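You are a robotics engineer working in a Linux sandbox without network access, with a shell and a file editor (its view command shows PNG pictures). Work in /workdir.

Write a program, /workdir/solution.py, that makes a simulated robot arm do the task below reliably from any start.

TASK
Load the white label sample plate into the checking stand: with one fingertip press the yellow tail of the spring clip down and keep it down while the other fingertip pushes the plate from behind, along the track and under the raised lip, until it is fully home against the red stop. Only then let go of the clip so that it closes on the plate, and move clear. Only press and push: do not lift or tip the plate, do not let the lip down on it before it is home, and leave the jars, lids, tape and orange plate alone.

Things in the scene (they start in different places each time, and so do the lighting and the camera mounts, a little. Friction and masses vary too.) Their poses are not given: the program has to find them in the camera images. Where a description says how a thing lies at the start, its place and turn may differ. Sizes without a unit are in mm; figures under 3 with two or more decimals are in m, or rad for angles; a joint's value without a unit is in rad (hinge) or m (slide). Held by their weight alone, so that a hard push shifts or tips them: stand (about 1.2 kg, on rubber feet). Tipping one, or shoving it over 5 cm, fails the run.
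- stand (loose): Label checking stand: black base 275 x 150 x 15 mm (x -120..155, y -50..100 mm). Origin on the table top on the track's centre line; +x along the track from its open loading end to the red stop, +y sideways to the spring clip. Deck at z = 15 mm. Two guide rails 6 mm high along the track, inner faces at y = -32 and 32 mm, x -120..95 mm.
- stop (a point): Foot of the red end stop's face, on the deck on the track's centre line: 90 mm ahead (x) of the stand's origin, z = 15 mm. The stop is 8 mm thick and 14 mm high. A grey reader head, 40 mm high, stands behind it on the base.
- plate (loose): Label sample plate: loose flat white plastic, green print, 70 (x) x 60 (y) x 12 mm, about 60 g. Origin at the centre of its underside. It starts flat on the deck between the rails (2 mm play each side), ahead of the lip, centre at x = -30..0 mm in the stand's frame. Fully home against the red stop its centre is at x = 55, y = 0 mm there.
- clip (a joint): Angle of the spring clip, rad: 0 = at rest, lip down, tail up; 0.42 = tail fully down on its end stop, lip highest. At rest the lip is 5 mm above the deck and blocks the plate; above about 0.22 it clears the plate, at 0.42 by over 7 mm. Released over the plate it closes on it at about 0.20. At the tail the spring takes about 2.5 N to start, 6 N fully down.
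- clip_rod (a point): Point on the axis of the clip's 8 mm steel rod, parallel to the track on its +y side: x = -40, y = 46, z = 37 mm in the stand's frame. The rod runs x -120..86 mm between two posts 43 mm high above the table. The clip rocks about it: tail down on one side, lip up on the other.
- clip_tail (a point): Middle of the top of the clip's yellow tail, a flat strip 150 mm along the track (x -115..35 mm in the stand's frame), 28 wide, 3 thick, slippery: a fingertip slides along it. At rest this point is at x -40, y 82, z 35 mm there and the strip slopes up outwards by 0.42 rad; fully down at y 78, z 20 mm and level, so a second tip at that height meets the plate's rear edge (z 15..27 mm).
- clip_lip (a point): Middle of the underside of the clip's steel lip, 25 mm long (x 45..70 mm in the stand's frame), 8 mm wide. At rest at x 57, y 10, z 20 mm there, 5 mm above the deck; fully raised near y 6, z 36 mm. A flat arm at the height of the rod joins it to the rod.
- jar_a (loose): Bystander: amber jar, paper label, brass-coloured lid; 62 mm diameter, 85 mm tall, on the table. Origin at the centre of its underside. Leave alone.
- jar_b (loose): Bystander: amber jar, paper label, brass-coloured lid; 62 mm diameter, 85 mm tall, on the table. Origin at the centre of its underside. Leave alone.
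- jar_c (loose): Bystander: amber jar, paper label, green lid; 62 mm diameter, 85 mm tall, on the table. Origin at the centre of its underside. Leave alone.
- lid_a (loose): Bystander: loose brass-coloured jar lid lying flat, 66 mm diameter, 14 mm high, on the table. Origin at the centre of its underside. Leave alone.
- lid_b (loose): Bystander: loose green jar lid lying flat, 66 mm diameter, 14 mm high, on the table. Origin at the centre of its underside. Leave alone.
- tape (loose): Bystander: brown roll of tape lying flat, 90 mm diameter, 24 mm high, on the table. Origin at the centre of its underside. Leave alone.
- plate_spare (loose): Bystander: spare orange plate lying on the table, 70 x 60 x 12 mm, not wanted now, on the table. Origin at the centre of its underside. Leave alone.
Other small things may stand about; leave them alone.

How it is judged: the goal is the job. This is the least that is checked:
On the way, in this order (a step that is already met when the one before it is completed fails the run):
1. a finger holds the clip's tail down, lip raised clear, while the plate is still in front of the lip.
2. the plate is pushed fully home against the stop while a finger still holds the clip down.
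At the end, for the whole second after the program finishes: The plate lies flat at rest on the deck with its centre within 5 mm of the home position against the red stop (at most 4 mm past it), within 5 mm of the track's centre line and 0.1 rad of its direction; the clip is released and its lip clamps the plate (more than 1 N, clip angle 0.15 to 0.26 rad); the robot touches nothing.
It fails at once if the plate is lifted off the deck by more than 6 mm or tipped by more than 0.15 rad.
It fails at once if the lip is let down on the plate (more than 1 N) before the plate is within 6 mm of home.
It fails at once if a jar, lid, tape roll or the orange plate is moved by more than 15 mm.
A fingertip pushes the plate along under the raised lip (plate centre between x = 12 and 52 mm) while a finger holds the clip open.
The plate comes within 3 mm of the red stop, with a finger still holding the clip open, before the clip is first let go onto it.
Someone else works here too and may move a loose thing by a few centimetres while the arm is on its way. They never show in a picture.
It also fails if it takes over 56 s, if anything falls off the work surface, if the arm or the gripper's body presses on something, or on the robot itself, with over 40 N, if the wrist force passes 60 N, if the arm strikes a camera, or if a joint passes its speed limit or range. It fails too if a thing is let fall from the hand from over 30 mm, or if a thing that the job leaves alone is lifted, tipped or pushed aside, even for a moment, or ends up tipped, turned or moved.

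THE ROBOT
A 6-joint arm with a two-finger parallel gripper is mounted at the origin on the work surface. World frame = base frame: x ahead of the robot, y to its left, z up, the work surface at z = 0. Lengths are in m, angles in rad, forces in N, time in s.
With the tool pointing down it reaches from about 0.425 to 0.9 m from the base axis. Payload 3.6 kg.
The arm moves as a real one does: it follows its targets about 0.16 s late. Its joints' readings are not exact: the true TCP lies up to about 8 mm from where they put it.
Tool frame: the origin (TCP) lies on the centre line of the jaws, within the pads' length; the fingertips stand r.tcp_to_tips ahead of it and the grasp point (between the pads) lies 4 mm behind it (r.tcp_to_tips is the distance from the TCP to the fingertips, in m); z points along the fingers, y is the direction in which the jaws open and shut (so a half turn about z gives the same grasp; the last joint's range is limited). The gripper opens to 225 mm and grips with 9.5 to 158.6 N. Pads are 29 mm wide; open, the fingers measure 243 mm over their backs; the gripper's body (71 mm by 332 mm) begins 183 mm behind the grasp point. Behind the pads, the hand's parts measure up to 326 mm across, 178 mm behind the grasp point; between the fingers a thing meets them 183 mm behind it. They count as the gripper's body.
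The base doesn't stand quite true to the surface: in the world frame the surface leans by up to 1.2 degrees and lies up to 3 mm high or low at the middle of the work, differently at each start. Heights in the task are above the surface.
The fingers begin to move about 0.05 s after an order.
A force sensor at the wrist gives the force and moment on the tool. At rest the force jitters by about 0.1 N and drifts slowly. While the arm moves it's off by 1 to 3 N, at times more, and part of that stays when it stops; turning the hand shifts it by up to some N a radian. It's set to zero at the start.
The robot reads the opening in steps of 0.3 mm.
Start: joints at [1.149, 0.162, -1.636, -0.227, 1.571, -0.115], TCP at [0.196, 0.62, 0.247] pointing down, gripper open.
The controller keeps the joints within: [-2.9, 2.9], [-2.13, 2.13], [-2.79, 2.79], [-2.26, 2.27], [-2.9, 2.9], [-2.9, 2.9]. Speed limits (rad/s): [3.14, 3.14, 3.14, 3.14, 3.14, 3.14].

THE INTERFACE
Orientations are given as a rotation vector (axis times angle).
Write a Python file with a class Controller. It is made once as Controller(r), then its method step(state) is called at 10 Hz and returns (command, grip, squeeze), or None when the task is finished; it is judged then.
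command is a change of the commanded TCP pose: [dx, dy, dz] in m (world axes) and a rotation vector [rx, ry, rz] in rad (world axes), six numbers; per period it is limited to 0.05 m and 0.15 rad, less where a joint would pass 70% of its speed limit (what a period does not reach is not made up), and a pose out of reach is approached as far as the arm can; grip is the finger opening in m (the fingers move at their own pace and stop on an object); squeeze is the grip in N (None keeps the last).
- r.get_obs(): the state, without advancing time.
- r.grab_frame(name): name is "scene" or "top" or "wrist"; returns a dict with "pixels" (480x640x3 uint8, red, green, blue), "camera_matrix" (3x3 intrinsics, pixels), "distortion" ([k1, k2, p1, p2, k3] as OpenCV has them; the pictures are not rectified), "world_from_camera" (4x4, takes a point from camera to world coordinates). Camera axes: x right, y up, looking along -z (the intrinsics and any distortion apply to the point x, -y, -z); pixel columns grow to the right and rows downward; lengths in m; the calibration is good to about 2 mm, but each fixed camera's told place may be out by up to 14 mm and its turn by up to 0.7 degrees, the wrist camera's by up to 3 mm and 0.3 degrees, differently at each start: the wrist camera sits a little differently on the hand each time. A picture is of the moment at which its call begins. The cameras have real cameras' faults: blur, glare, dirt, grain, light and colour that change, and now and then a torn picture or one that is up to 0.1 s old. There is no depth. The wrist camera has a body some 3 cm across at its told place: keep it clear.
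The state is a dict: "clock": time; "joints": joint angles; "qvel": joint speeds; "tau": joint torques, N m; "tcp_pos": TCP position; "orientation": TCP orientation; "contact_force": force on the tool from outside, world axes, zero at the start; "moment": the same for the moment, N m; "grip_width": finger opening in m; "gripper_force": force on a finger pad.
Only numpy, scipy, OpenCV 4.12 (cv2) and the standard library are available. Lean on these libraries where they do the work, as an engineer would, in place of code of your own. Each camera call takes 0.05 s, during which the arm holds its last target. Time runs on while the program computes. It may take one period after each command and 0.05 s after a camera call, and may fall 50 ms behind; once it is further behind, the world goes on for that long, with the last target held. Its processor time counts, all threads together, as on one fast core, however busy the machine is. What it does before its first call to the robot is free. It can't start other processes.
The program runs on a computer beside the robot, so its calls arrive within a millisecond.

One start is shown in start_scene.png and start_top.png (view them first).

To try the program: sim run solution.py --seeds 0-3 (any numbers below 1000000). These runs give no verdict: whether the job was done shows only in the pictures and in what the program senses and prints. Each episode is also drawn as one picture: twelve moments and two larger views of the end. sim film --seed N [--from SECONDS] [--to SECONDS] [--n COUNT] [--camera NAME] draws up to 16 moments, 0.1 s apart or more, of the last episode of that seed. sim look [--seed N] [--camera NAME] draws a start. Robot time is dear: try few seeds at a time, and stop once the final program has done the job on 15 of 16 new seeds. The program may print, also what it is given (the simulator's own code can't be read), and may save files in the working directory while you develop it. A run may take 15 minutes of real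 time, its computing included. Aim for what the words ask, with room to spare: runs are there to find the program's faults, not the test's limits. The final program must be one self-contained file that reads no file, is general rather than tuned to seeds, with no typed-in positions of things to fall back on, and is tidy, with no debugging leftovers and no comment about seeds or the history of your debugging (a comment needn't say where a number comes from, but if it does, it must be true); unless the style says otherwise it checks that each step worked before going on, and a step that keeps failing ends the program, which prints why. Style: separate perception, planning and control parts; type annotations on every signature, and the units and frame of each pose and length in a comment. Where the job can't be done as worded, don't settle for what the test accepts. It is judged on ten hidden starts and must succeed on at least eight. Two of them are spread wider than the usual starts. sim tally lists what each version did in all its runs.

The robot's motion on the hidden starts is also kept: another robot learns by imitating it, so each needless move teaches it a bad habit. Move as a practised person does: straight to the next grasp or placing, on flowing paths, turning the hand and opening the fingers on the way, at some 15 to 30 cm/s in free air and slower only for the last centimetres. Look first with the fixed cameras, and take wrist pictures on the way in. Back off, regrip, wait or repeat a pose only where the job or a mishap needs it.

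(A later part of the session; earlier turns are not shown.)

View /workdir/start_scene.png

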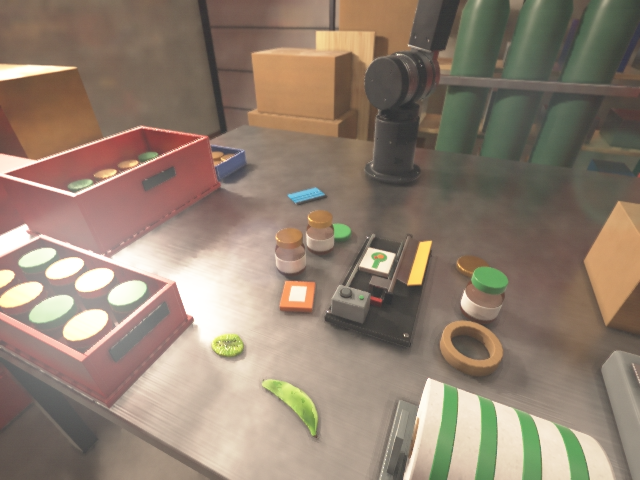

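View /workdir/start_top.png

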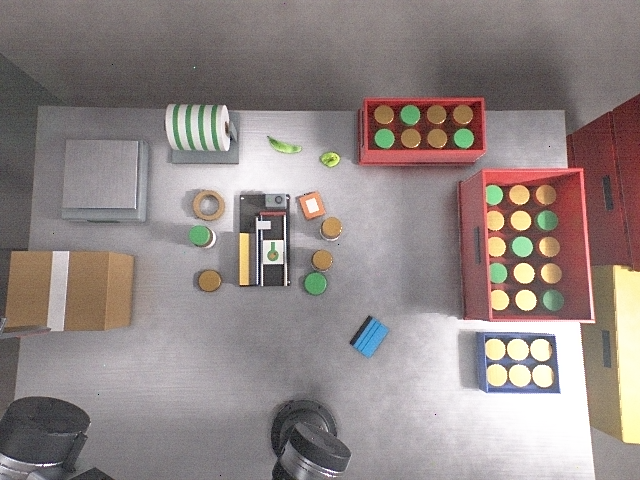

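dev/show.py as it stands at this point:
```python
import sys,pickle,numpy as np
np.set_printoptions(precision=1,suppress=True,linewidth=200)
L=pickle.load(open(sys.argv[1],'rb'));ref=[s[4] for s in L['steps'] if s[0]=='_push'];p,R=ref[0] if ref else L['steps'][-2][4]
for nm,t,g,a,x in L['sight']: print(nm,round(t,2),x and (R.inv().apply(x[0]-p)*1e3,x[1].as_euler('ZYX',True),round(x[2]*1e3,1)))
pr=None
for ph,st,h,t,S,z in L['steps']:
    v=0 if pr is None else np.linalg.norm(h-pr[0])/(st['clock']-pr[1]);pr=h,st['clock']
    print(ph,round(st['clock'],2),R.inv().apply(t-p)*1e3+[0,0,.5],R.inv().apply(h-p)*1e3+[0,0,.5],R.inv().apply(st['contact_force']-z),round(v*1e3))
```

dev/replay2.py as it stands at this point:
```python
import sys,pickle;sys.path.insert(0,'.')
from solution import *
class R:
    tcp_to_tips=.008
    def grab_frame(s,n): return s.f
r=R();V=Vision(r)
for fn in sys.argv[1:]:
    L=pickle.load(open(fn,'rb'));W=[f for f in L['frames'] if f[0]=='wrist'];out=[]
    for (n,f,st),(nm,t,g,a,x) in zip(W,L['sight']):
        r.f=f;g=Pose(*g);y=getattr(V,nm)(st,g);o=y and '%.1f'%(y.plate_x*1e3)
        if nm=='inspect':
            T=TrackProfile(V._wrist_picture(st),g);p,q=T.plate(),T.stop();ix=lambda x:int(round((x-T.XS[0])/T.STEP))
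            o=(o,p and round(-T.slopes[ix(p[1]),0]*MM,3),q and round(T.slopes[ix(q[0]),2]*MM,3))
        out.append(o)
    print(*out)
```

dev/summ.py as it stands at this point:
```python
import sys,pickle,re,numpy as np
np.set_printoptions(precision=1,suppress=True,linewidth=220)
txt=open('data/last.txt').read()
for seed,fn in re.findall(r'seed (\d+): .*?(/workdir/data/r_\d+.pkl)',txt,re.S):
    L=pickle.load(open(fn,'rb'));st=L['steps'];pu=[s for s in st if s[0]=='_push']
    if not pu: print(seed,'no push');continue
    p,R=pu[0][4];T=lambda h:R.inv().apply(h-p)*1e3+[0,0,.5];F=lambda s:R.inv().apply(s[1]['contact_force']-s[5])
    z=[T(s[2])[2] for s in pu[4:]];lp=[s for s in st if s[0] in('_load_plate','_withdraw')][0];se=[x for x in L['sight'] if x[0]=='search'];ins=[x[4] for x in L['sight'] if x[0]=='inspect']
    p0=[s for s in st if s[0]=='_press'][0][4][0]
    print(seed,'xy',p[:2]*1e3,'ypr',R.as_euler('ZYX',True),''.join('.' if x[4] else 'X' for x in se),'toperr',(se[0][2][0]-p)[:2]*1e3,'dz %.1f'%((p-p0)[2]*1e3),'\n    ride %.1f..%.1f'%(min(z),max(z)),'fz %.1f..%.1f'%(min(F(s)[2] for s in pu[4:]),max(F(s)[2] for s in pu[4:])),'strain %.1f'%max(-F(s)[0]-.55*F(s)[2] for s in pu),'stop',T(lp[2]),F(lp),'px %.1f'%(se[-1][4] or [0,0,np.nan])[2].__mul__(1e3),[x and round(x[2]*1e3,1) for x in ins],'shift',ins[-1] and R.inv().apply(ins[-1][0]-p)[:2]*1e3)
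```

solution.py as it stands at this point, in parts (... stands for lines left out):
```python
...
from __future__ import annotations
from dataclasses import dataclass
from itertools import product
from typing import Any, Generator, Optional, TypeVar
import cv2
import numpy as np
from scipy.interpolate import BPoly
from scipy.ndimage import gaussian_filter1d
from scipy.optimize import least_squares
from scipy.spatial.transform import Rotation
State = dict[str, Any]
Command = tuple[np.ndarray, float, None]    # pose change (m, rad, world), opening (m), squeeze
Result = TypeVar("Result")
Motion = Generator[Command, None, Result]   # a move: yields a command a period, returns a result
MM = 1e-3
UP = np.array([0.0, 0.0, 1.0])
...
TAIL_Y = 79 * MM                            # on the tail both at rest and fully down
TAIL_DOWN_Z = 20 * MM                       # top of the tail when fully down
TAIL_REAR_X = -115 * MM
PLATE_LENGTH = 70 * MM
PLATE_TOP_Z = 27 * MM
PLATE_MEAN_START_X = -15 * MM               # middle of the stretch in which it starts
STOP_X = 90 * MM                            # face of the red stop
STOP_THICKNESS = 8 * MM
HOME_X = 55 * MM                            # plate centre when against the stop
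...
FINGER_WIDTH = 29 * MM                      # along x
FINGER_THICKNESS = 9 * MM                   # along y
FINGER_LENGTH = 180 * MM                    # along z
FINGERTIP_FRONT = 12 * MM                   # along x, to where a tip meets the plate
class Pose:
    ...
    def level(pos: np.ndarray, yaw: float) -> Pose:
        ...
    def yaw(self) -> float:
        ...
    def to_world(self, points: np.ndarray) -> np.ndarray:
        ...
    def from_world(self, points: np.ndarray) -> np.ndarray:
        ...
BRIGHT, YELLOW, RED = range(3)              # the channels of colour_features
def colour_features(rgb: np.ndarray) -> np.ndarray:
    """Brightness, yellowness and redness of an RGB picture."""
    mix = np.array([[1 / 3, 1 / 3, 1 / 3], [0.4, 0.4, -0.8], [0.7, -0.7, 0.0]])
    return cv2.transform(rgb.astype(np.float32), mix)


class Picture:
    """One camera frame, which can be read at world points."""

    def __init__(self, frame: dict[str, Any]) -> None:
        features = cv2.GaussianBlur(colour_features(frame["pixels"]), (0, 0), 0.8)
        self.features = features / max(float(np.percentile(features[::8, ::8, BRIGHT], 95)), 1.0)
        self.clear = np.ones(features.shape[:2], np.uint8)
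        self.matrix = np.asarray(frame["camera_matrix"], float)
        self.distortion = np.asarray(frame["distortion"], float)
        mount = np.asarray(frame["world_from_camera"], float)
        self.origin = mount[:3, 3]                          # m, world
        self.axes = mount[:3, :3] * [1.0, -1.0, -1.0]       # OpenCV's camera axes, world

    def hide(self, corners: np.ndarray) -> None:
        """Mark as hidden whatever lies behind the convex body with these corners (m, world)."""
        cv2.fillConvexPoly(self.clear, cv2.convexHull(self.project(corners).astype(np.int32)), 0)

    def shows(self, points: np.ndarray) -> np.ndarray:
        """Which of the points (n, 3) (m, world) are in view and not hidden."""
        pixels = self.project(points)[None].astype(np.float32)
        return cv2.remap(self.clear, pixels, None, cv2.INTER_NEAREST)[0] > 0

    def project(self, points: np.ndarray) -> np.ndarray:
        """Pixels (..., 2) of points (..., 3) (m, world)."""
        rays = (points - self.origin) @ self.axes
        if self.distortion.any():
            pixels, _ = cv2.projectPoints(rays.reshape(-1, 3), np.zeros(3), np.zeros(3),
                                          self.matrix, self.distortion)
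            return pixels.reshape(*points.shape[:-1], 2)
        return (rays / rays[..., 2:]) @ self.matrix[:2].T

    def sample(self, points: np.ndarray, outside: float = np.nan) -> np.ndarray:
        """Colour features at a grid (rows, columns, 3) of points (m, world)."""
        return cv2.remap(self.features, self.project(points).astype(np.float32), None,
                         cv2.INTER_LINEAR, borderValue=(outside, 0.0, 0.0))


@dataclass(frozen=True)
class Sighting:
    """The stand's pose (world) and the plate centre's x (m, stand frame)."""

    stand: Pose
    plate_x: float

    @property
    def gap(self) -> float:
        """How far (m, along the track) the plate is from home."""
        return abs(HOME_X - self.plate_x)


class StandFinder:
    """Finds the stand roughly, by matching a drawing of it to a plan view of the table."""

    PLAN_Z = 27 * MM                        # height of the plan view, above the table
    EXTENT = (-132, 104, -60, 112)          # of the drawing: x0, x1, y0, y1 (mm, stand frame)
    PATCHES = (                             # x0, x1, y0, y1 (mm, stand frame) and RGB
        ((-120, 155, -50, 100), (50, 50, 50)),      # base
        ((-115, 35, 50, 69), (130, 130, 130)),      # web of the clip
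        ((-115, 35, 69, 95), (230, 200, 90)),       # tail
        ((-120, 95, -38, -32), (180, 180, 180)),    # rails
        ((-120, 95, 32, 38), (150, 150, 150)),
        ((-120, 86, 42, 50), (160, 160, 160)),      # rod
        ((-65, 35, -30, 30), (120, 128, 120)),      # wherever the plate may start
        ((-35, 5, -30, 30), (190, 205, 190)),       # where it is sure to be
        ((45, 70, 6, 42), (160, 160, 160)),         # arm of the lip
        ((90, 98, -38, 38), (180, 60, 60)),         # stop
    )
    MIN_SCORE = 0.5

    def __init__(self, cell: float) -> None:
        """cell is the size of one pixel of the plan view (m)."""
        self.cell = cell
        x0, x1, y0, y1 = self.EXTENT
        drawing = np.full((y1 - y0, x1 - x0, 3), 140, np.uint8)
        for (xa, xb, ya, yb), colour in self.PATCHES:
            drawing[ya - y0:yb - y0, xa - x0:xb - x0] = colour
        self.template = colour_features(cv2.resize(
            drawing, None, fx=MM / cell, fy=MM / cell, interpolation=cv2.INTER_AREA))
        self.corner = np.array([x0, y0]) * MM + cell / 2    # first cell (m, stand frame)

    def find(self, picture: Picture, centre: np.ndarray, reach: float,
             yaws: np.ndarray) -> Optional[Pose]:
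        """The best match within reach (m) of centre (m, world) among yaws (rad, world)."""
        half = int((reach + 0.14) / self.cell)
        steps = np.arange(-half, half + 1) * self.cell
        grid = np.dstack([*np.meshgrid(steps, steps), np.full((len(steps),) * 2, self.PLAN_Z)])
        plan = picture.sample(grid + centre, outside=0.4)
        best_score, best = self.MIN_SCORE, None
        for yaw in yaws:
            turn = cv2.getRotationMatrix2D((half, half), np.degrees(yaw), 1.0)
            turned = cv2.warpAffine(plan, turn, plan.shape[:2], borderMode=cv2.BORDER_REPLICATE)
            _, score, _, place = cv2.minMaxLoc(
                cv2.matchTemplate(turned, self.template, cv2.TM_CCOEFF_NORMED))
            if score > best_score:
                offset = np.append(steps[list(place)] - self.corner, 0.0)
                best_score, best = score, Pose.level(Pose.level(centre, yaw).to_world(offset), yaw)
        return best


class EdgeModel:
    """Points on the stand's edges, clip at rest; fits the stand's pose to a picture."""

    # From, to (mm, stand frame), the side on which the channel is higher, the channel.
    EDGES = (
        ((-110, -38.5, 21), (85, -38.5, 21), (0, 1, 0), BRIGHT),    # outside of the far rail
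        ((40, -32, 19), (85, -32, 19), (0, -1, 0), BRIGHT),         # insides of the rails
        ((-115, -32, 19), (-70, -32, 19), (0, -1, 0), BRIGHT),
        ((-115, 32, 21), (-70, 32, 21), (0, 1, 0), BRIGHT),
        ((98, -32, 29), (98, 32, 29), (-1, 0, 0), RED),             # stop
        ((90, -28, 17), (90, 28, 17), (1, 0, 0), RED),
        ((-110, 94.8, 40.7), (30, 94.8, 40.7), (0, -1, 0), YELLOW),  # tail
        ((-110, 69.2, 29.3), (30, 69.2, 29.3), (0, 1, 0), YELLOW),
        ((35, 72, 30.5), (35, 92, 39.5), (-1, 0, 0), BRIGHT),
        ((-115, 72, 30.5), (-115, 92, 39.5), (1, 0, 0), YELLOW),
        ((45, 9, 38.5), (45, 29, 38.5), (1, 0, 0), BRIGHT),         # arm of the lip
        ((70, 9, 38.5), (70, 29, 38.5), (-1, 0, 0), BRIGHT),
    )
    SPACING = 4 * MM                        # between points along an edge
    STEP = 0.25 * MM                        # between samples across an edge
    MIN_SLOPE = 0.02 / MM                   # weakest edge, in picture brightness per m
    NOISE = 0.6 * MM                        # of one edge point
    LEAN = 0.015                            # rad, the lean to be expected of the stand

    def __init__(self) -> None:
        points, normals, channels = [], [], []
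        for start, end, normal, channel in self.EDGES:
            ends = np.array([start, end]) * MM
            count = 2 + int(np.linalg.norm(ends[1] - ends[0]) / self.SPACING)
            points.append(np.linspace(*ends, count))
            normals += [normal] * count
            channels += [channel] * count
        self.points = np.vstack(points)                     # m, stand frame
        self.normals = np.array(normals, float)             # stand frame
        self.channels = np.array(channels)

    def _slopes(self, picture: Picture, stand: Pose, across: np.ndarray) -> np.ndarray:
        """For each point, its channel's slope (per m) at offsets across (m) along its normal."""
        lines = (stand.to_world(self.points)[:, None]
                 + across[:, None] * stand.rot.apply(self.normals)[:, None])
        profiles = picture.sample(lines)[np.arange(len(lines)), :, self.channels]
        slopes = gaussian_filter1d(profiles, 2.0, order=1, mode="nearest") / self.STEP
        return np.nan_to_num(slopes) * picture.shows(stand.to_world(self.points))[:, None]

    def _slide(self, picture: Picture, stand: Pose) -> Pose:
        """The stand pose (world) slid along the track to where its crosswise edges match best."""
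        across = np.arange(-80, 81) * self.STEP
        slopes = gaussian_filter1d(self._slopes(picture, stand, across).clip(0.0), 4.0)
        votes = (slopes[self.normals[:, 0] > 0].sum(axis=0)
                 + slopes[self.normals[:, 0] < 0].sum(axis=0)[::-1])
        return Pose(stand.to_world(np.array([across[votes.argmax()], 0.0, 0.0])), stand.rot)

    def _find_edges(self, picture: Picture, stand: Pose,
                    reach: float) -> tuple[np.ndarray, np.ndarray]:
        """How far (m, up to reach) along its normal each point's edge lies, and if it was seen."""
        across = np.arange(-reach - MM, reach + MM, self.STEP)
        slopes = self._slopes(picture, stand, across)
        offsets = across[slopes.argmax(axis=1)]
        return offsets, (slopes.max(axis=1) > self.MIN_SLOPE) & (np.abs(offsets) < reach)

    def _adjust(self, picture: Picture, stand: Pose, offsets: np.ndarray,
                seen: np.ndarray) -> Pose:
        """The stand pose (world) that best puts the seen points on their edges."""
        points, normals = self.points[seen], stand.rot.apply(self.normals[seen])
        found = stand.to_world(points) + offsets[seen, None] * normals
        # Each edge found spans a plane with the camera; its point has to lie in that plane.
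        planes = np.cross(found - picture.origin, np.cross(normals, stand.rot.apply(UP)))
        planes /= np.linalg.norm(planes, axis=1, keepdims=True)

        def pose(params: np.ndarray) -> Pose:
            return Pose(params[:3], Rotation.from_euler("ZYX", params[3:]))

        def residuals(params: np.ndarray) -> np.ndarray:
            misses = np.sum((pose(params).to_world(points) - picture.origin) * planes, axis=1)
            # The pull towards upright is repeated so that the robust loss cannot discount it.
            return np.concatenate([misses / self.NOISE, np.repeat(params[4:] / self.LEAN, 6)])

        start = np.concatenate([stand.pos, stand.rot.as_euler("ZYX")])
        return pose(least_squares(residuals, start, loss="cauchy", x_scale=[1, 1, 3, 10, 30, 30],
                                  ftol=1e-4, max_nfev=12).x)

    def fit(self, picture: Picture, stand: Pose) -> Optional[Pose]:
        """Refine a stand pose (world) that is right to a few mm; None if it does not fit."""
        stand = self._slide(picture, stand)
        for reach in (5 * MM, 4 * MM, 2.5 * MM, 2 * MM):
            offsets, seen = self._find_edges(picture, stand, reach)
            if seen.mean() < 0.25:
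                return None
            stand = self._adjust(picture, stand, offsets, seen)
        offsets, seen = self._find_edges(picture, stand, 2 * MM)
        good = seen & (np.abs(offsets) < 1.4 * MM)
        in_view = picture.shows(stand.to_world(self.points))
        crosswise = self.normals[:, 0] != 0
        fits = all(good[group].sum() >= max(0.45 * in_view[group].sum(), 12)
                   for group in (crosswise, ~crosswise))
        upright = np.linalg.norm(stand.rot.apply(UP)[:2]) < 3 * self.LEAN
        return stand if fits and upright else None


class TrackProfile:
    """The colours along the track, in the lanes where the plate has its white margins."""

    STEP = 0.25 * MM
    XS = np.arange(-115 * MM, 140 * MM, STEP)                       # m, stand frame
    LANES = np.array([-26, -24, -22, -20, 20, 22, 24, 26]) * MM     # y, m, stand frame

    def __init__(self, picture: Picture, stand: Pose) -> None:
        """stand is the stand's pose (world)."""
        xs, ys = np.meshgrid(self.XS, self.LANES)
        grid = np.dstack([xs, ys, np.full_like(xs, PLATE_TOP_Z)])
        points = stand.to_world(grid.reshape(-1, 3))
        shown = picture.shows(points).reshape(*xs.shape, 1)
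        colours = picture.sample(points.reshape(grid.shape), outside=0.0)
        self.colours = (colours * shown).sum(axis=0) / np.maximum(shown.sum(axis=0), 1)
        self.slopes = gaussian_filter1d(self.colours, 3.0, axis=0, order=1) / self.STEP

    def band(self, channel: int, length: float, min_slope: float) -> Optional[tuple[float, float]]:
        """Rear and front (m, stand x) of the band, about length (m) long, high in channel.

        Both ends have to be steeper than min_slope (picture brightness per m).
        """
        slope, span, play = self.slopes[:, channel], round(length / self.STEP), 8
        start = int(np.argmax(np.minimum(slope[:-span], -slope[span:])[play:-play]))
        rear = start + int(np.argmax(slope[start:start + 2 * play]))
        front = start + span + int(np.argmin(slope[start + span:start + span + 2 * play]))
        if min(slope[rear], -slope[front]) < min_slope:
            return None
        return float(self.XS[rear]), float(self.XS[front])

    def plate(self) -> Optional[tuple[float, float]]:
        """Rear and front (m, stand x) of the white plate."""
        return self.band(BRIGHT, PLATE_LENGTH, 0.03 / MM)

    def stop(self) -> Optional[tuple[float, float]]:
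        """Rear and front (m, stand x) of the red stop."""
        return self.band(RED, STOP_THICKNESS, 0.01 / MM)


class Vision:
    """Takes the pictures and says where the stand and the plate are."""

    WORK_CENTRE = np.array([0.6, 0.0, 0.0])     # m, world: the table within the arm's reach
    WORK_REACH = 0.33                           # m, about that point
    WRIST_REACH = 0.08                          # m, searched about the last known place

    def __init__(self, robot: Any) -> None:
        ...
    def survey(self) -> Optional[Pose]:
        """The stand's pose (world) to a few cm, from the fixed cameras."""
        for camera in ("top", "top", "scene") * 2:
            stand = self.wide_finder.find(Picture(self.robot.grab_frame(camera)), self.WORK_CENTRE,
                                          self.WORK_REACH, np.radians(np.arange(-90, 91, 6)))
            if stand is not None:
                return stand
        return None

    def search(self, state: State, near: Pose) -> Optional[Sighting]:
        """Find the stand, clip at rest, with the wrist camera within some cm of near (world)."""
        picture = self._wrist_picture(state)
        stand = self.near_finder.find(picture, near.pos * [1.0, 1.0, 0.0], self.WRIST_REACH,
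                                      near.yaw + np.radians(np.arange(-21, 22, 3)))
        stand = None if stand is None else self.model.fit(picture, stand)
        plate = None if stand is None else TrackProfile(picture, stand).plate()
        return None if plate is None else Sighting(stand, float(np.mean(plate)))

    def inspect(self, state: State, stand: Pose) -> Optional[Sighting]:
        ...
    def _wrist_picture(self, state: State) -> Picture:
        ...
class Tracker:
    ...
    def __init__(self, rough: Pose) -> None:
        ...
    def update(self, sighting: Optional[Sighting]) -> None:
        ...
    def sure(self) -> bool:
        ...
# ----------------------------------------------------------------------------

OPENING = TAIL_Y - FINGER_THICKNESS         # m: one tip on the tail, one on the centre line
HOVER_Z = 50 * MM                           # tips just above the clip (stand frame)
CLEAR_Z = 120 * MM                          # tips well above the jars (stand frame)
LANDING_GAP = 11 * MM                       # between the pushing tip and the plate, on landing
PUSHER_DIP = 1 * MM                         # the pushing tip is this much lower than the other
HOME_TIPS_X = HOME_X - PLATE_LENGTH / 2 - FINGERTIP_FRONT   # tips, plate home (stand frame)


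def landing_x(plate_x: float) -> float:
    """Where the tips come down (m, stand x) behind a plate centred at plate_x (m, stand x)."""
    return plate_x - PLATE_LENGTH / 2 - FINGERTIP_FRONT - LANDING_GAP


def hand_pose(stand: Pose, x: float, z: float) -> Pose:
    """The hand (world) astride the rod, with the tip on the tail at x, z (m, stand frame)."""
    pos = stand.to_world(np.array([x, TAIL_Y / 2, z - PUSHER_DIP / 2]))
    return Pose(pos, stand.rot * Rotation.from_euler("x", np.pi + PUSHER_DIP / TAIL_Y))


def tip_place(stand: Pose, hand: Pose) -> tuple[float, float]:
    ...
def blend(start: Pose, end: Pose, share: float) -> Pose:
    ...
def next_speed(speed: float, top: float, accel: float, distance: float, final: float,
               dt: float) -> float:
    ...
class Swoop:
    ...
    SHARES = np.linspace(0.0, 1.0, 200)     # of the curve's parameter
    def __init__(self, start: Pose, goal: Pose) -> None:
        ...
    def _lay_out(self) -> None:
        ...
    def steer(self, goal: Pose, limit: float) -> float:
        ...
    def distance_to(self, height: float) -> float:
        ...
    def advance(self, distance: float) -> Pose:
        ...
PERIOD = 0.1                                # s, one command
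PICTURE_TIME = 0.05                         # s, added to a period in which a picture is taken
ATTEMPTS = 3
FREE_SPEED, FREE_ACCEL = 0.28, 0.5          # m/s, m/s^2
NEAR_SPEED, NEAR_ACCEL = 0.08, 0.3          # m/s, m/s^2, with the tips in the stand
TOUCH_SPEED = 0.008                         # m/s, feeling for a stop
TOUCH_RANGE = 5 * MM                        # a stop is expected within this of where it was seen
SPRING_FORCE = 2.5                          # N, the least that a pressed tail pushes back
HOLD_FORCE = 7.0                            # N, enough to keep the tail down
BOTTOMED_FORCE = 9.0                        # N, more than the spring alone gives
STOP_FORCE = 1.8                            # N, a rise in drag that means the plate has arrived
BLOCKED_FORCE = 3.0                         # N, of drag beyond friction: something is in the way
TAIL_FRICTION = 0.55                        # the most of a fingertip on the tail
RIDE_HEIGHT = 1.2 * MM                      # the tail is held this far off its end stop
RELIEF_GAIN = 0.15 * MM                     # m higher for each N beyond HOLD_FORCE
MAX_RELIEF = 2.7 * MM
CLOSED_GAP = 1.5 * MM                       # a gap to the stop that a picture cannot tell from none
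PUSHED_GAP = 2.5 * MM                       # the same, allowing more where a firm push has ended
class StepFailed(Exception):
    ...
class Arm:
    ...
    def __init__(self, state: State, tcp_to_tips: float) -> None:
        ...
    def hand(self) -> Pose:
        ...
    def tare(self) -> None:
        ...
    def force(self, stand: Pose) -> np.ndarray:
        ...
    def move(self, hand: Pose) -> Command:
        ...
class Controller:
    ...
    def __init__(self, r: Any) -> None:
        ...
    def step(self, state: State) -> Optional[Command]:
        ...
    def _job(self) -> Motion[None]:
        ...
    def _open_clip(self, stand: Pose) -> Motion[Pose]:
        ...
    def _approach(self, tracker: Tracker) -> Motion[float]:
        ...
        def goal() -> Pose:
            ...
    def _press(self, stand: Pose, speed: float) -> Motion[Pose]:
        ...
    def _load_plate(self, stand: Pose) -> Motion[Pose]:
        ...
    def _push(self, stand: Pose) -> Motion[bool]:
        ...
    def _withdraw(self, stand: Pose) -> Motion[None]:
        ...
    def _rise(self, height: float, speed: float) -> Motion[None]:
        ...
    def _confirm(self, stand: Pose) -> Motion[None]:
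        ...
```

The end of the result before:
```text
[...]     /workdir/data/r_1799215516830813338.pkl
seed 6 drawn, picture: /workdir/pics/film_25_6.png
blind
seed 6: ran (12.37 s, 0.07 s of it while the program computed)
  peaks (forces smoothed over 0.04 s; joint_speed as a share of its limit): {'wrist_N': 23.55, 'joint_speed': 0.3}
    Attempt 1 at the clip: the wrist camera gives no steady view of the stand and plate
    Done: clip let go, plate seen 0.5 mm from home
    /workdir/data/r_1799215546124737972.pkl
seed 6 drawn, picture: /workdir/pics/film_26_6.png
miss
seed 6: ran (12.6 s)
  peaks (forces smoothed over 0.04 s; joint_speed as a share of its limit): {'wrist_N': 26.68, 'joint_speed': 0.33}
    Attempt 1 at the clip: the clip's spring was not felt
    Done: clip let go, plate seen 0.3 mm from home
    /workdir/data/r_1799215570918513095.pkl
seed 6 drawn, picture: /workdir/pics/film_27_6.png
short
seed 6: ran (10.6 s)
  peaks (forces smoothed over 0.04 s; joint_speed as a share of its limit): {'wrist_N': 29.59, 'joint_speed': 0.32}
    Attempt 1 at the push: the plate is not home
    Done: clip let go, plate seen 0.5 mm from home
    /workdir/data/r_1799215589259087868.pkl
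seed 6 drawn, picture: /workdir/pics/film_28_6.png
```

```bash
cd /workdir; python3 - <<'E'
s=open('solution.py').read()
def rep(a,b):
    global s
    assert s.count(a)==1,a
    s=s.replace(a,b)
rep("    MIN_SCORE = 0.5\n","")
rep('''    def find(self, picture: Picture, centre: np.ndarray, reach: float,
             yaws: np.ndarray) -> Optional[Pose]:
        """The best match within reach (m) of centre (m, world) among yaws (rad, world)."""''','''    def find(self, picture: Picture, centre: np.ndarray, reach: float, yaws: np.ndarray,
             min_score: float) -> Optional[Pose]:
        """The stand (world) within reach (m) of centre (m, world), among yaws (rad, world).

        None unless the drawing correlates with the picture better than min_score.
        """''')
rep("self.MIN_SCORE, None","min_score, None")
rep('''        for camera in ("top", "top", "scene") * 2:
            stand = self.wide_finder.find(Picture(self.robot.grab_frame(camera)), self.WORK_CENTRE,
                                          self.WORK_REACH, np.radians(np.arange(-90, 91, 6)))
''','''        yaws = np.radians(np.arange(-90, 91, 6))
        for camera, score in (("top", self.GOOD_MATCH), ("top", self.GOOD_MATCH),
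                              ("scene", self.GOOD_MATCH), ("top", self.WEAK_MATCH)):
            stand = self.wide_finder.find(Picture(self.robot.grab_frame(camera)), self.WORK_CENTRE,
                                          self.WORK_REACH, yaws, score)
''')
rep("np.arange(-21, 22, 3)))","np.arange(-21, 22, 3)), self.WEAK_MATCH)")
rep("searched about the last known place\n","searched about the last known place\n    GOOD_MATCH, WEAK_MATCH = 0.52, 0.35         # a weak match counts once its edges are found\n")
open('solution.py','w').write(s)
E
python3 dev/show.py $(grep -o '/workdir/data/r_.*' data/f_moved.txt) | awk '$2>1.8 && $2<4.6'; python3 dev/replay2.py $(ls data/r_*|head -19) | sed 's/(.*//'; awk 'length>100' solution.py; cat solution.py | sed -n '/^# Control/,$p'
```

```bash
cd /workdir; sim film --seed 12 --from 2.6 --to 7.2 --n 16 --camera scene
```

```text
search 2.2 (array([ 26.9, -36.6,   2.1]), array([ 6.2,  2.2, -0.2]), 0.3)
search 2.35 (array([ 27.6, -36. ,   2. ]), array([ 6.4,  1.8, -0.2]), 0.0)
search 2.5 (array([ 29. , -35.3,   3.1]), array([ 6.8,  0.3, -0. ]), -0.4)
search 2.65 (array([ 29.4, -34.9,   3.8]), array([6.8, 0.4, 0.1]), -0.4)
search 2.8 (array([0. , 0.1, 2.3]), array([-4.7,  0.4, -0. ]), -0.4)
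search 2.95 (array([-0.1,  0. ,  2.4]), array([-4.6,  0.6,  0.1]), -0.1)
search 3.1 (array([-0. ,  0. ,  2.2]), array([-4.4,  0.6, -0. ]), -0.4)
search 3.25 (array([-0.1, -0. ,  2. ]), array([-4.4,  0.6, -0.1]), -0.2)
search 3.4 (array([-0. ,  0.6,  1.4]), array([-5.1,  0.2, -0.1]), 0.0)
search 3.55 (array([ 0.6, -0.2,  1.3]), array([-4.4,  0.1, -0. ]), -0.5)
_approach 1.9 [-141.   165.4  216.8] [-170.1  226.4  228.4] [-0.2  0.1  0.5] 282
_approach 2.0 [-127.9  141.2  211.6] [-158.4  201.1  224.2] [ 0.8 -0.1  0.7] 282
_approach 2.1 [-114.8  117.3  205.2] [-146.3  176.2  219.5] [-0.4  0.   0.3] 280
_approach 2.2 [-92.5  86.1 193.4] [-133.1  152.1  215.1] [ 0.4  0.1 -1.4] 279
_approach 2.35 [-72.6  54.6 176.1] [-115.6  121.3  210.1] [-4.1  2.4  2.4] 238
_approach 2.5 [-55.5  26.  151.5] [-97.3  91.3 196.8] [-2.   1.3  0.3] 251
_approach 2.65 [-43.3   4.9 119. ] [-74.7  61.4 183. ] [-1.2  1.1  4.3] 266
_approach 2.8 [-43.3   5.2 118.9] [-56.9  32.9 159.5] [-0.4  0.   3.7] 273
_approach 2.95 [-48.5  17.1 108.6] [-45.2  10.8 130.6] [ 0.9 -3.4 -5.1] 255
_approach 3.1 [-52.9  28.   88.4] [-42.7   6.  123.1] [ 1.1 -0.3  2.5] 61
_approach 3.25 [-55.7  34.5  71.7] [-46.   12.3 112.9] [-0.  -1.5  3.4] 83
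_approach 3.4 [-56.8  37.3  56.4] [-50.2  22.8  94.9] [-0.5 -0.2  1.4] 142
_press 3.55 [-56.8  39.5  48.4] [-53.2  29.7  77.7] [0. 0. 0.] 125
_press 3.7 [-56.8  39.5  40.4] [-54.7  33.4  62.5] [0. 0. 0.] 105
_press 3.8 [-56.8  39.5  32.4] [-54.6  35.3  55.1] [0. 0. 0.] 76
_press 3.9 [-56.8  39.5  26.7] [-54.7  36.2  47.3] [0. 0. 0.] 79
_press 4.0 [-56.8  39.5  23.2] [-54.7  36.4  39.4] [ 0.1 -0.3 -0.3] 78
_press 4.1 [-56.8  39.5  21.7] [-54.7  36.5  33. ] [-1.3 -2.5  3.1] 65
_press 4.2 [-56.8  39.5  20.9] [-54.7  36.9  28.2] [ 0.8 -4.   4.3] 48
_press 4.3 [-56.8  39.5  20.1] [-55.1  37.6  25. ] [ 0.8 -3.4  5.2] 33
_press 4.4 [-56.8  39.5  19.3] [-55.3  37.9  23.3] [ 0.7 -3.2  5.6] 18
_press 4.5 [-56.8  39.5  18.5] [-55.4  38.   22.3] [ 0.4 -4.   6. ] 10
-20.2 None -20.0 None -20.1 -20.0 -20.5 -20.5 
-5.2 -5.6 -5.2 -5.4 -6.1 -5.2 -5.2 -5.2 -5.2 
-20.2 None -20.0 None -20.1 -20.2 -20.5 -20.4 
-11.9 -12.1 -12.1 -11.9 -11.7 -12.0 -11.5 -11.5 
-26.4 -26.4 -26.7 -26.9 -27.1 -27.2 -27.1 -26.6 
-22.2 -25.5 -21.6 -22.1 -22.4 -22.5 -22.6 -22.6 
None None -11.6 -11.5 -11.4 -12.0 -11.4 -11.6 
0.4 0.0 -0.5 -0.6 -0.1 -0.7 -0.4 -0.2 
-16.9 -17.5 -17.1 -17.0 -17.7 -17.6 -17.5 -18.1 
-6.1 None -5.9 -6.0 -6.0 -6.1 -6.1 
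-3.1 -3.2 -3.4 -3.4 -3.4 -3.5 -3.6 -3.7 
-13.9 -14.5 -14.2 -14.5 -14.2 -15.0 -14.9 -15.2 
-24.5 -24.9 -25.0 -25.1 -24.5 -25.0 -24.6 -24.2 
-24.5 -24.9 -25.0 -25.2 -25.0 -25.0 -24.7 -24.6 
-22.5 -22.4 -22.0 -22.2 -22.2 -22.5 -22.6 -22.6 
-19.2 -18.6 -18.6 -18.9 -19.0 -19.1 -19.1 -18.9 
-26.4 -26.4 -26.7 -27.0 -27.1 None -26.7 -26.6 
-7.6 -7.5 -7.4 -7.7 -7.6 -8.4 -7.7 -7.9 
-10.4 -10.5 -10.4 -10.2 -10.2 -10.2 -10.5 -10.4 
    """Speed (m/s) for the next dt (s): up to top (m/s) at accel (m/s^2), final after distance (m)."""
            yield self.arm.move(Pose(self.arm.target.pos + speed * PERIOD * UP, self.arm.target.rot))
# Control
# ----------------------------------------------------------------------------

PERIOD = 0.1                                # s, one command
PICTURE_TIME = 0.05                         # s, added to a period in which a picture is taken
ATTEMPTS = 3

FREE_SPEED, FREE_ACCEL = 0.28, 0.5          # m/s, m/s^2
NEAR_SPEED, NEAR_ACCEL = 0.08, 0.3          # m/s, m/s^2, with the tips in the stand
TOUCH_SPEED = 0.008                         # m/s, feeling for a stop
TOUCH_RANGE = 5 * MM                        # a stop is expected within this of where it was seen

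SPRING_FORCE = 2.5                          # N, the least that a pressed tail pushes back
HOLD_FORCE = 7.0                            # N, enough to keep the tail down
BOTTOMED_FORCE = 9.0                        # N, more than the spring alone gives
STOP_FORCE = 1.8                            # N, a rise in drag that means the plate has arrived
BLOCKED_FORCE = 3.0                         # N, of drag beyond friction: something is in the way
TAIL_FRICTION = 0.55                        # the most of a fingertip on the tail
RIDE_HEIGHT = 1.2 * MM                      # the tail is held this far off its end stop
RELIEF_GAIN = 0.15 * MM                     # m higher for each N beyond HOLD_FORCE
MAX_RELIEF = 2.7 * MM
CLOSED_GAP = 1.5 * MM                       # a gap to the stop that a picture cannot tell from none
PUSHED_GAP = 2.5 * MM                       # the same, allowing more where a firm push has ended


class StepFailed(Exception):
    """A step of the job did not work; the message says why."""


class Arm:
    """The latest state, and the commands that take the hand to a pose.

    A hand pose has the tool's rotation and its origin midway between the fingertips.
    """

    def __init__(self, state: State, tcp_to_tips: float) -> None:
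        """tcp_to_tips in m."""
        self.state = state
        self.tips = np.array([0.0, 0.0, tcp_to_tips])       # m, tool frame
        self.target = self.hand                             # commanded hand pose, world
        self.force_zero = np.zeros(3)                       # N, world

    @property
    def hand(self) -> Pose:
        """The measured hand pose (world)."""
        rot = Rotation.from_rotvec(self.state["orientation"])
        return Pose(self.state["tcp_pos"] + rot.apply(self.tips), rot)

    def tare(self) -> None:
        """Take the present force reading as no contact."""
        self.force_zero = np.array(self.state["contact_force"])

    def force(self, stand: Pose) -> np.ndarray:
        """The force on the hand (N) in the axes of stand (world)."""
        return stand.rot.apply(self.state["contact_force"] - self.force_zero, inverse=True)

    def move(self, hand: Pose) -> Command:
        """The command that makes hand (world) the target."""
        shift = hand.to_world(-self.tips) - self.target.to_world(-self.tips)
        turn = (hand.rot * self.target.rot.inv()).as_rotvec()
        self.target = hand
        return np.concatenate([shift, turn]), OPENING, None


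class Controller:
    """Runs the job, one command a period."""

    def __init__(self, r: Any) -> None:
        self.vision = Vision(r)
        self.arm = Arm(r.get_obs(), r.tcp_to_tips)
        self.job = self._job()

    def step(self, state: State) -> Optional[Command]:
        """The next command, or None once the job is done or given up."""
        self.arm.state = state
        try:
            return next(self.job, None)
        except StepFailed as failure:
            print(f"Giving up: {failure}")
            return None

    def _job(self) -> Motion[None]:
        rough = self.vision.survey()
        if rough is None:
            raise StepFailed("the fixed cameras do not show the stand")
        stand = yield from self._open_clip(rough)
        stand = yield from self._load_plate(stand)
        yield from self._withdraw(stand)
        yield from self._confirm(stand)

    def _open_clip(self, stand: Pose) -> Motion[Pose]:
        """Come down on the clip of a stand seen roughly (world); the stand's true pose (world)."""
        for attempt in range(1, ATTEMPTS + 1):
            tracker = Tracker(stand)
            try:
                speed = yield from self._approach(tracker)
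                return (yield from self._press(tracker.estimate.stand, speed))
            except StepFailed as failure:
                print(f"Attempt {attempt} at the clip: {failure}")
                stand = tracker.estimate.stand
                yield from self._rise(stand.pos[2] + CLEAR_Z + 0.06, 0.0)
        raise StepFailed("the clip could not be opened")

    def _approach(self, tracker: Tracker) -> Motion[float]:
        """Swoop to just above the clip, steering by wrist pictures; the speed (m/s) there."""
        def goal() -> Pose:
            return hand_pose(tracker.estimate.stand, landing_x(tracker.estimate.plate_x), HOVER_Z)

        path, speed, waited = Swoop(self.arm.target, goal()), 0.0, 0.0
        while True:
            dt = PERIOD
            if np.linalg.norm((self.arm.hand.pos - path.goal.pos)[:2]) < 0.2:
                tracker.update(self.vision.search(self.arm.state, tracker.estimate.stand))
                dt += PICTURE_TIME
            off_course = path.steer(goal(), 0.12 * dt)
            if not tracker.sure:
                room, final = path.distance_to(CLEAR_Z - HOVER_Z), 0.0
            elif off_course > 3 * MM:
                room, final = path.distance_to(off_course), 0.0
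            else:
                room, final = path.distance_to(0.0), NEAR_SPEED
            speed = next_speed(speed, FREE_SPEED, FREE_ACCEL, room, final, dt)
            if final and room < speed * dt:
                break
            waited += dt if speed < TOUCH_SPEED else 0.0
            if waited > 2.0:
                raise StepFailed("the wrist camera gives no steady view of the stand and plate")
            yield self.arm.move(path.advance(speed * dt))
        if landing_x(tracker.estimate.plate_x) < TAIL_REAR_X - FINGER_WIDTH / 4:
            raise StepFailed("the plate lies too far back to be pushed from the tail")
        return speed

    def _press(self, stand: Pose, speed: float) -> Motion[Pose]:
        """Press the tail on to its end stop, starting at speed (m/s).

        Returns the stand's pose (world) with its height put right by that touch.
        """
        x, z = tip_place(stand, self.arm.target)
        spring = 0.0                                        # N, felt on the way down
        while (lift := self.arm.force(stand)[2]) < BOTTOMED_FORCE:
            if z < TAIL_DOWN_Z - 3 * TOUCH_RANGE:
                raise StepFailed("the tail's end stop was not felt")
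            if tip_place(stand, self.arm.hand)[1] > HOVER_Z - 5 * MM:
                self.arm.tare()
            else:
                spring = max(spring, lift)
            speed = next_speed(speed, NEAR_SPEED, NEAR_ACCEL, z - TAIL_DOWN_Z, TOUCH_SPEED, PERIOD)
            z -= speed * PERIOD
            yield self.arm.move(hand_pose(stand, x, z))
        error = tip_place(stand, self.arm.hand)[1] - TAIL_DOWN_Z
        if error > TOUCH_RANGE:
            raise StepFailed(f"a finger was stopped {error / MM:.0f} mm too high")
        if spring < SPRING_FORCE:
            raise StepFailed("the clip's spring was not felt")
        return Pose(stand.pos + error * UP, stand.rot)

    def _load_plate(self, stand: Pose) -> Motion[Pose]:
        """Push the plate home with the clip held open; the stand's pose (world) afterwards."""
        for attempt in range(1, ATTEMPTS + 1):
            if (yield from self._push(stand)):
                return stand
            x, z = tip_place(stand, self.arm.hand)[0], tip_place(stand, self.arm.target)[1]
            for _ in range(4):
                yield self.arm.move(hand_pose(stand, x - 5 * MM, z))
            sighting = self.vision.inspect(self.arm.state, stand)
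            if sighting is not None:
                stand = sighting.stand
                if sighting.gap < PUSHED_GAP:
                    return stand
            print(f"Attempt {attempt} at the push: the plate is not home")
        raise StepFailed("the plate will not go home; the clip is still held open")

    def _push(self, stand: Pose) -> Motion[bool]:
        """Slide along the tail of stand (world), pushing the plate; whether it came home."""
        x = tip_place(stand, self.arm.target)[0]
        floor, relief = TAIL_DOWN_Z, 0.0    # m, stand z: the end stop as last felt; extra lift
        speed = 0.0
        drags: list[float] = []             # N, against the push
        strained = 0                        # periods in a row of undue drag
        while x < HOME_TIPS_X + 2 * TOUCH_RANGE and strained < 3:
            along, _, lift = self.arm.force(stand)
            tip_x, tip_z = tip_place(stand, self.arm.hand)
            drags.append(-along)
            strained = strained + 1 if -along > TAIL_FRICTION * lift + BLOCKED_FORCE else 0
            resisted = strained or -along > np.median(drags[-7:]) + STOP_FORCE
            if resisted and tip_x > HOME_TIPS_X - TOUCH_RANGE:
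                # The tail meeting its end stop drags too, so a picture has to bear this out.
                sighting = self.vision.inspect(self.arm.state, stand)
                if sighting is not None and sighting.gap < CLOSED_GAP:
                    return True
                if strained > 1 and (sighting is None or sighting.gap < PUSHED_GAP):
                    return True
            if lift > BOTTOMED_FORCE:
                floor = max(floor, tip_z)
            relief = float(np.clip(RELIEF_GAIN * (lift - HOLD_FORCE), relief / 2, MAX_RELIEF))
            speed = next_speed(speed, NEAR_SPEED, NEAR_ACCEL, HOME_TIPS_X - x, TOUCH_SPEED, PERIOD)
            x += speed * PERIOD
            yield self.arm.move(hand_pose(stand, x, floor + RIDE_HEIGHT + relief))
        return False

    def _withdraw(self, stand: Pose) -> Motion[None]:
        """Let the tail of stand (world) up gently and rise clear.

        The finger leaves the plate first, so that it cannot lift it.
        """
        x, z = tip_place(stand, self.arm.hand)[0], tip_place(stand, self.arm.target)[1]
        for back, up in ((3, 0), (4, 1), (4, 4), (4, 9)):   # mm, stand frame
            yield self.arm.move(hand_pose(stand, x - back * MM, z + up * MM))
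        yield from self._rise(stand.pos[2] + CLEAR_Z, 0.05)

    def _rise(self, height: float, speed: float) -> Motion[None]:
        """Go straight up, starting at speed (m/s), until the tips are at height (m, world z)."""
        while (left := height - self.arm.target.pos[2]) > MM:
            speed = next_speed(speed, FREE_SPEED, FREE_ACCEL, left, TOUCH_SPEED, PERIOD)
            yield self.arm.move(Pose(self.arm.target.pos + speed * PERIOD * UP, self.arm.target.rot))

    def _confirm(self, stand: Pose) -> Motion[None]:
        """Check that the plate has stayed home in stand (world) with the clip let go."""
        for _ in range(ATTEMPTS):
            yield self.arm.move(self.arm.target)
            sighting = self.vision.inspect(self.arm.state, stand)
            if sighting is not None and sighting.gap < PUSHED_GAP:
                print(f"Done: clip let go, plate seen {sighting.gap / MM:.1f} mm from home")
                return
        raise StepFailed("the clip is let go, but the plate is not seen at home")
```

```text
picture: /workdir/pics/part_0_12.png
```

View /workdir/pics/part_0_12.png

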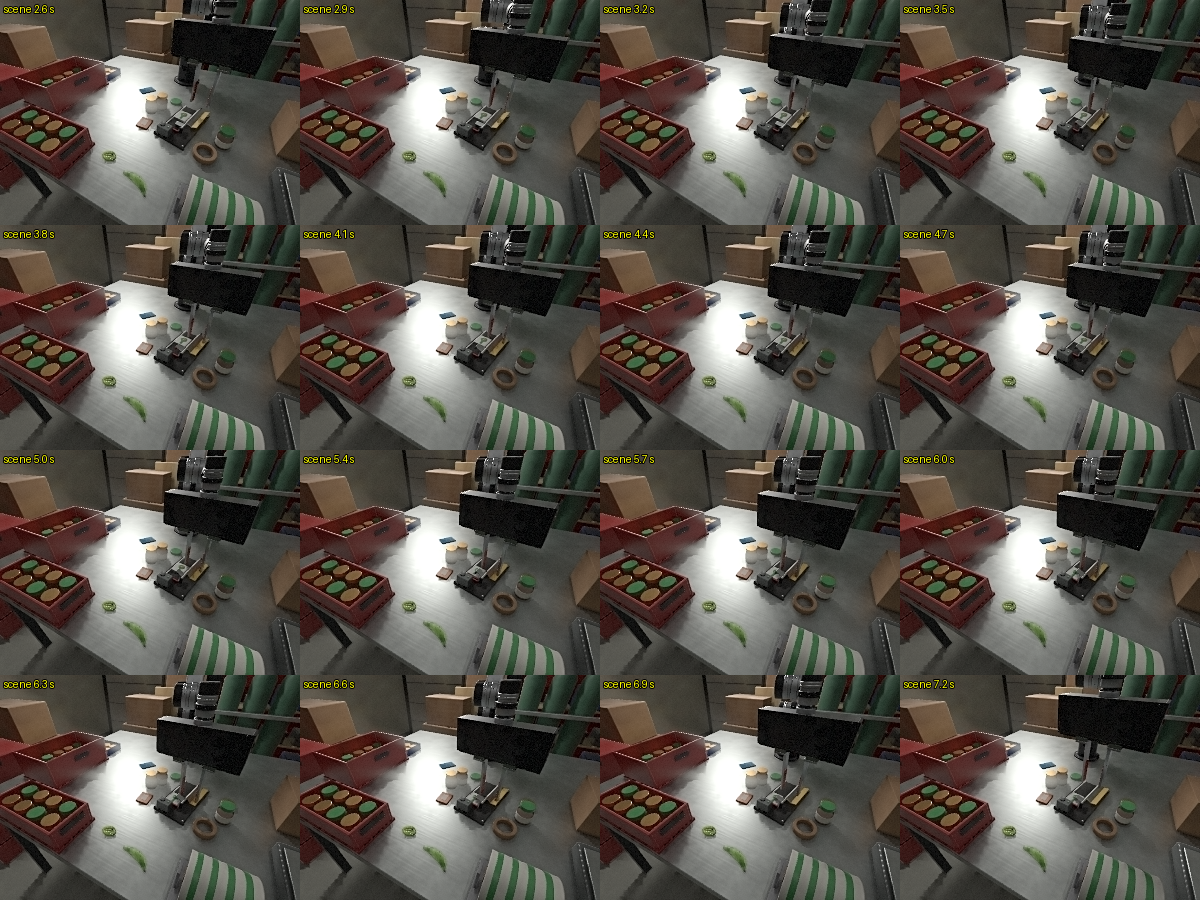

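```bash
cd /workdir; cat > dev/j.py <<'E'
import pickle,glob,numpy as np
from scipy.optimize import least_squares
Q=[];P=[]
for fn in sorted(glob.glob('data/r_*')):
    L=pickle.load(open(fn,'rb'));q=np.array([s[1]['joints'] for s in L['steps']]);p=np.array([s[1]['tcp_pos'] for s in L['steps']]);k=q[:,2].argmin()
    print(q[k].round(3),p[k].round(3),np.hypot(*p[k,:2]).round(3));Q.append(q[k]);P.append(p[k])
Q=np.array(Q);P=np.array(P);c=np.polyfit(np.hypot(P[:,0],P[:,1]),Q[:,2],2);print([(r,np.polyval(c,r).round(3)) for r in(.32,.34,.36,.38)])
E
python3 dev/j.py | sort -k3 | tail -30
for s in $(seq 100 139); do sim look --seed $s --camera top; done | awk '{print $2}' > data/looks.txt
cat > dev/spread.py <<'E'
import sys,pickle,glob;sys.path.insert(0,'.')
from solution import *
f=pickle.load(open(sorted(glob.glob('data/r_*'))[3],'rb'))['frames'][0][1];F=StandFinder(.007);o=[]
for fn in open('data/looks.txt').read().split():
    s=F.find(Picture({**f,'pixels':cv2.imread(fn)[...,::-1].copy()}),Vision.WORK_CENTRE,.33,np.radians(np.arange(-90,91,6)),.52)
    if s is None: print('none',fn)
    else: o.append([*s.pos[:2],np.degrees(s.yaw)])
o=np.array(o);print(len(o),o.min(0),o.max(0),np.sort(o[:,0]).round(2))
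E
python3 dev/spread.py
```

```text
[ 0.209  0.06  -2.601 -1.088  1.58   0.381] [0.4   0.165 0.023] 0.432
[ 0.096  0.138 -2.485 -1.052  1.572 -0.112] [0.461 0.12  0.026] 0.476
[ 0.271  0.151 -2.454 -1.034  1.579  0.243] [0.443 0.204 0.028] 0.487
[(0.32, np.float64(-2.899)), (0.34, np.float64(-2.844)), (0.36, np.float64(-2.79)), (0.38, np.float64(-2.737))]
[ 0.064 -0.053 -2.685 -1.059  1.575 -0.148] [0.379 0.101 0.027] 0.392
[ 0.065 -0.054 -2.681 -1.048  1.577 -0.147] [0.379 0.102 0.027] 0.392
[-0.175  0.268 -2.289 -0.991  1.576  0.106] [ 0.551 -0.02   0.028] 0.552
[-0.213  0.267 -2.3   -0.994  1.579  0.066] [ 0.545 -0.038  0.025] 0.546
[-0.12   0.219 -2.372 -1.027  1.584  0.114] [0.523 0.018 0.027] 0.523
[-0.196  0.173 -2.423 -1.011  1.566 -0.289] [ 0.493 -0.024  0.026] 0.494
[-0.121  0.167 -2.429 -1.023  1.58   0.208] [0.496 0.018 0.029] 0.496
[-0.164  0.139 -2.46  -1.01   1.569 -0.487] [ 0.478 -0.004  0.026] 0.478
[-0.166  0.138 -2.466 -1.021  1.571 -0.489] [ 0.478 -0.004  0.026] 0.478
[-0.038  0.102 -2.5   -1.022  1.584  0.04 ] [0.46  0.062 0.029] 0.465
[-0.037  0.103 -2.505 -1.032  1.581  0.04 ] [0.461 0.062 0.029] 0.465
[-0.037  0.104 -2.506 -1.034  1.583  0.039] [0.461 0.063 0.029] 0.465
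[-0.038  0.107 -2.51  -1.049  1.58   0.037] [0.463 0.061 0.029] 0.467
[-0.385  0.112 -2.535 -1.083  1.571 -0.642] [ 0.45  -0.102  0.025] 0.461
[-0.04   0.072 -2.556 -1.061  1.585  0.036] [0.445 0.062 0.029] 0.449
[-0.121  0.076 -2.593 -1.099  1.579 -0.186] [0.437 0.026 0.022] 0.437
[-0.123  0.078 -2.6   -1.113  1.581 -0.189] [0.437 0.025 0.021] 0.438
[-0.16   0.008 -2.67  -1.106  1.58   0.163] [0.405 0.014 0.021] 0.406
[-0.159  0.009 -2.675 -1.117  1.578  0.163] [0.405 0.014 0.021] 0.406
[-0.22  -0.017 -2.707 -1.145  1.585  0.02 ] [ 0.402 -0.008  0.026] 0.402
40 [  0.46157402  -0.21708476 -18.        ] [ 0.63615521  0.14498942 18.        ] [0.46 0.48 0.5  0.51 0.52 0.52 0.53 0.54 0.54 0.55 0.55 0.55 0.55 0.55
 0.56 0.56 0.56 0.56 0.56 0.56 0.56 0.56 0.57 0.57 0.57 0.58 0.6  0.6
 0.6  0.6  0.61 0.61 0.61 0.61 0.61 0.62 0.63 0.63 0.63 0.64]
```

```bash
cd /workdir; python3 - <<'E'
s=open('solution.py').read()
def rep(a,b):
    global s
    assert s.count(a)==1,a
    s=s.replace(a,b)
rep("# tips, plate home (stand frame)\n","""# tips, plate home (stand frame)
UPRIGHT_RADIUS = 0.39                       # m from the base axis; nearer, the elbow folds too far
HAND_LENGTH = 0.4                           # m, roughly, from the wrist to the tips
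""")
rep('''def hand_pose(''','''def hand_lean(stand: Pose) -> float:
    """How far (rad) the hand leans along the track to reach a stand (world) close to the base."""
    rearmost = stand.to_world(np.array([-90 * MM, TAIL_Y / 2, 0.0]))
    return float(np.clip((UPRIGHT_RADIUS - np.linalg.norm(rearmost[:2])) / HAND_LENGTH, 0.0, 0.2))


def hand_pose(''')
rep('''    return Pose(pos, stand.rot * Rotation.from_euler("x", np.pi + PUSHER_DIP / TAIL_Y))''','''    turn = Rotation.from_euler("YX", [hand_lean(stand), np.pi + PUSHER_DIP / TAIL_Y])
    return Pose(pos, stand.rot * turn)''')
rep('''"""Speed (m/s) for the next dt (s): up to top (m/s) at accel (m/s^2), final after distance (m)."""''','''"""The speed for the next dt (s), at most top, braking to final within distance (m).

    Speeds in m/s, accel in m/s^2.
    """''')
rep('''            yield self.arm.move(Pose(self.arm.target.pos + speed * PERIOD * UP, self.arm.target.rot))''','''            hand = self.arm.target
            yield self.arm.move(Pose(hand.pos + speed * PERIOD * UP, hand.rot))''')
open('solution.py','w').write(s)
E
(cat solution.py dev/logger.py; echo "UPRIGHT_RADIUS=0.45") > dev/f_lean.py; sim run dev/f_lean.py --seeds 5,11 | tee data/last.txt; python3 dev/summ.py; python3 - <<'E'
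import pickle,re,numpy as np
for fn in re.findall(r'/workdir/data/r_.*',open('/workdir/data/last.txt').read()):
    L=pickle.load(open(fn,'rb'));print(min(s[1]['joints'][2] for s in L['steps']))
E
```

```text
seed 5: ran (7.92 s, 0.07 s of it while the program computed)
  peaks (forces smoothed over 0.04 s; joint_speed as a share of its limit): {'wrist_N': 27.96, 'joint_speed': 0.29}
  printed:
    Done: clip let go, plate seen 0.6 mm from home
    /workdir/data/r_1799215819212153856.pkl
seed 11: ran (9.1 s)
  peaks (forces smoothed over 0.04 s; joint_speed as a share of its limit): {'wrist_N': 20.02, 'joint_speed': 0.3}
  printed:
    Done: clip let go, plate seen 0.1 mm from home
    /workdir/data/r_1799215821130603886.pkl
seed 5 drawn, picture: /workdir/pics/film_30_5.png
seed 11 drawn, picture: /workdir/pics/film_30_11.png
2 run
5 xy [463.7  80.3] ypr [12.2  0.3  0.1] ........ toperr [ 8.7 -6.7] dz 2.7 
    ride 21.0..22.3 fz 5.1..8.6 strain 0.7 stop [ 4.9 35.9 21.3] [-9.1  0.8 11.9] px -22.4 [54.6, 54.4] shift [ 0.4 -0. ]
11 xy [471.2 -50.1] ypr [-18.6  -0.1  -0.4] .XX...... toperr [-5.5 -8.8] dz 0.1 
    ride 20.8..21.7 fz 4.2..6.5 strain 1.8 stop [ 9.3 40.8 20.8] [-8.2 -0.6 10.7] px -25.0 [54.9, 54.9] shift [ 0.6 -0. ]
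-2.460785173612218
-2.5112514749991064
```

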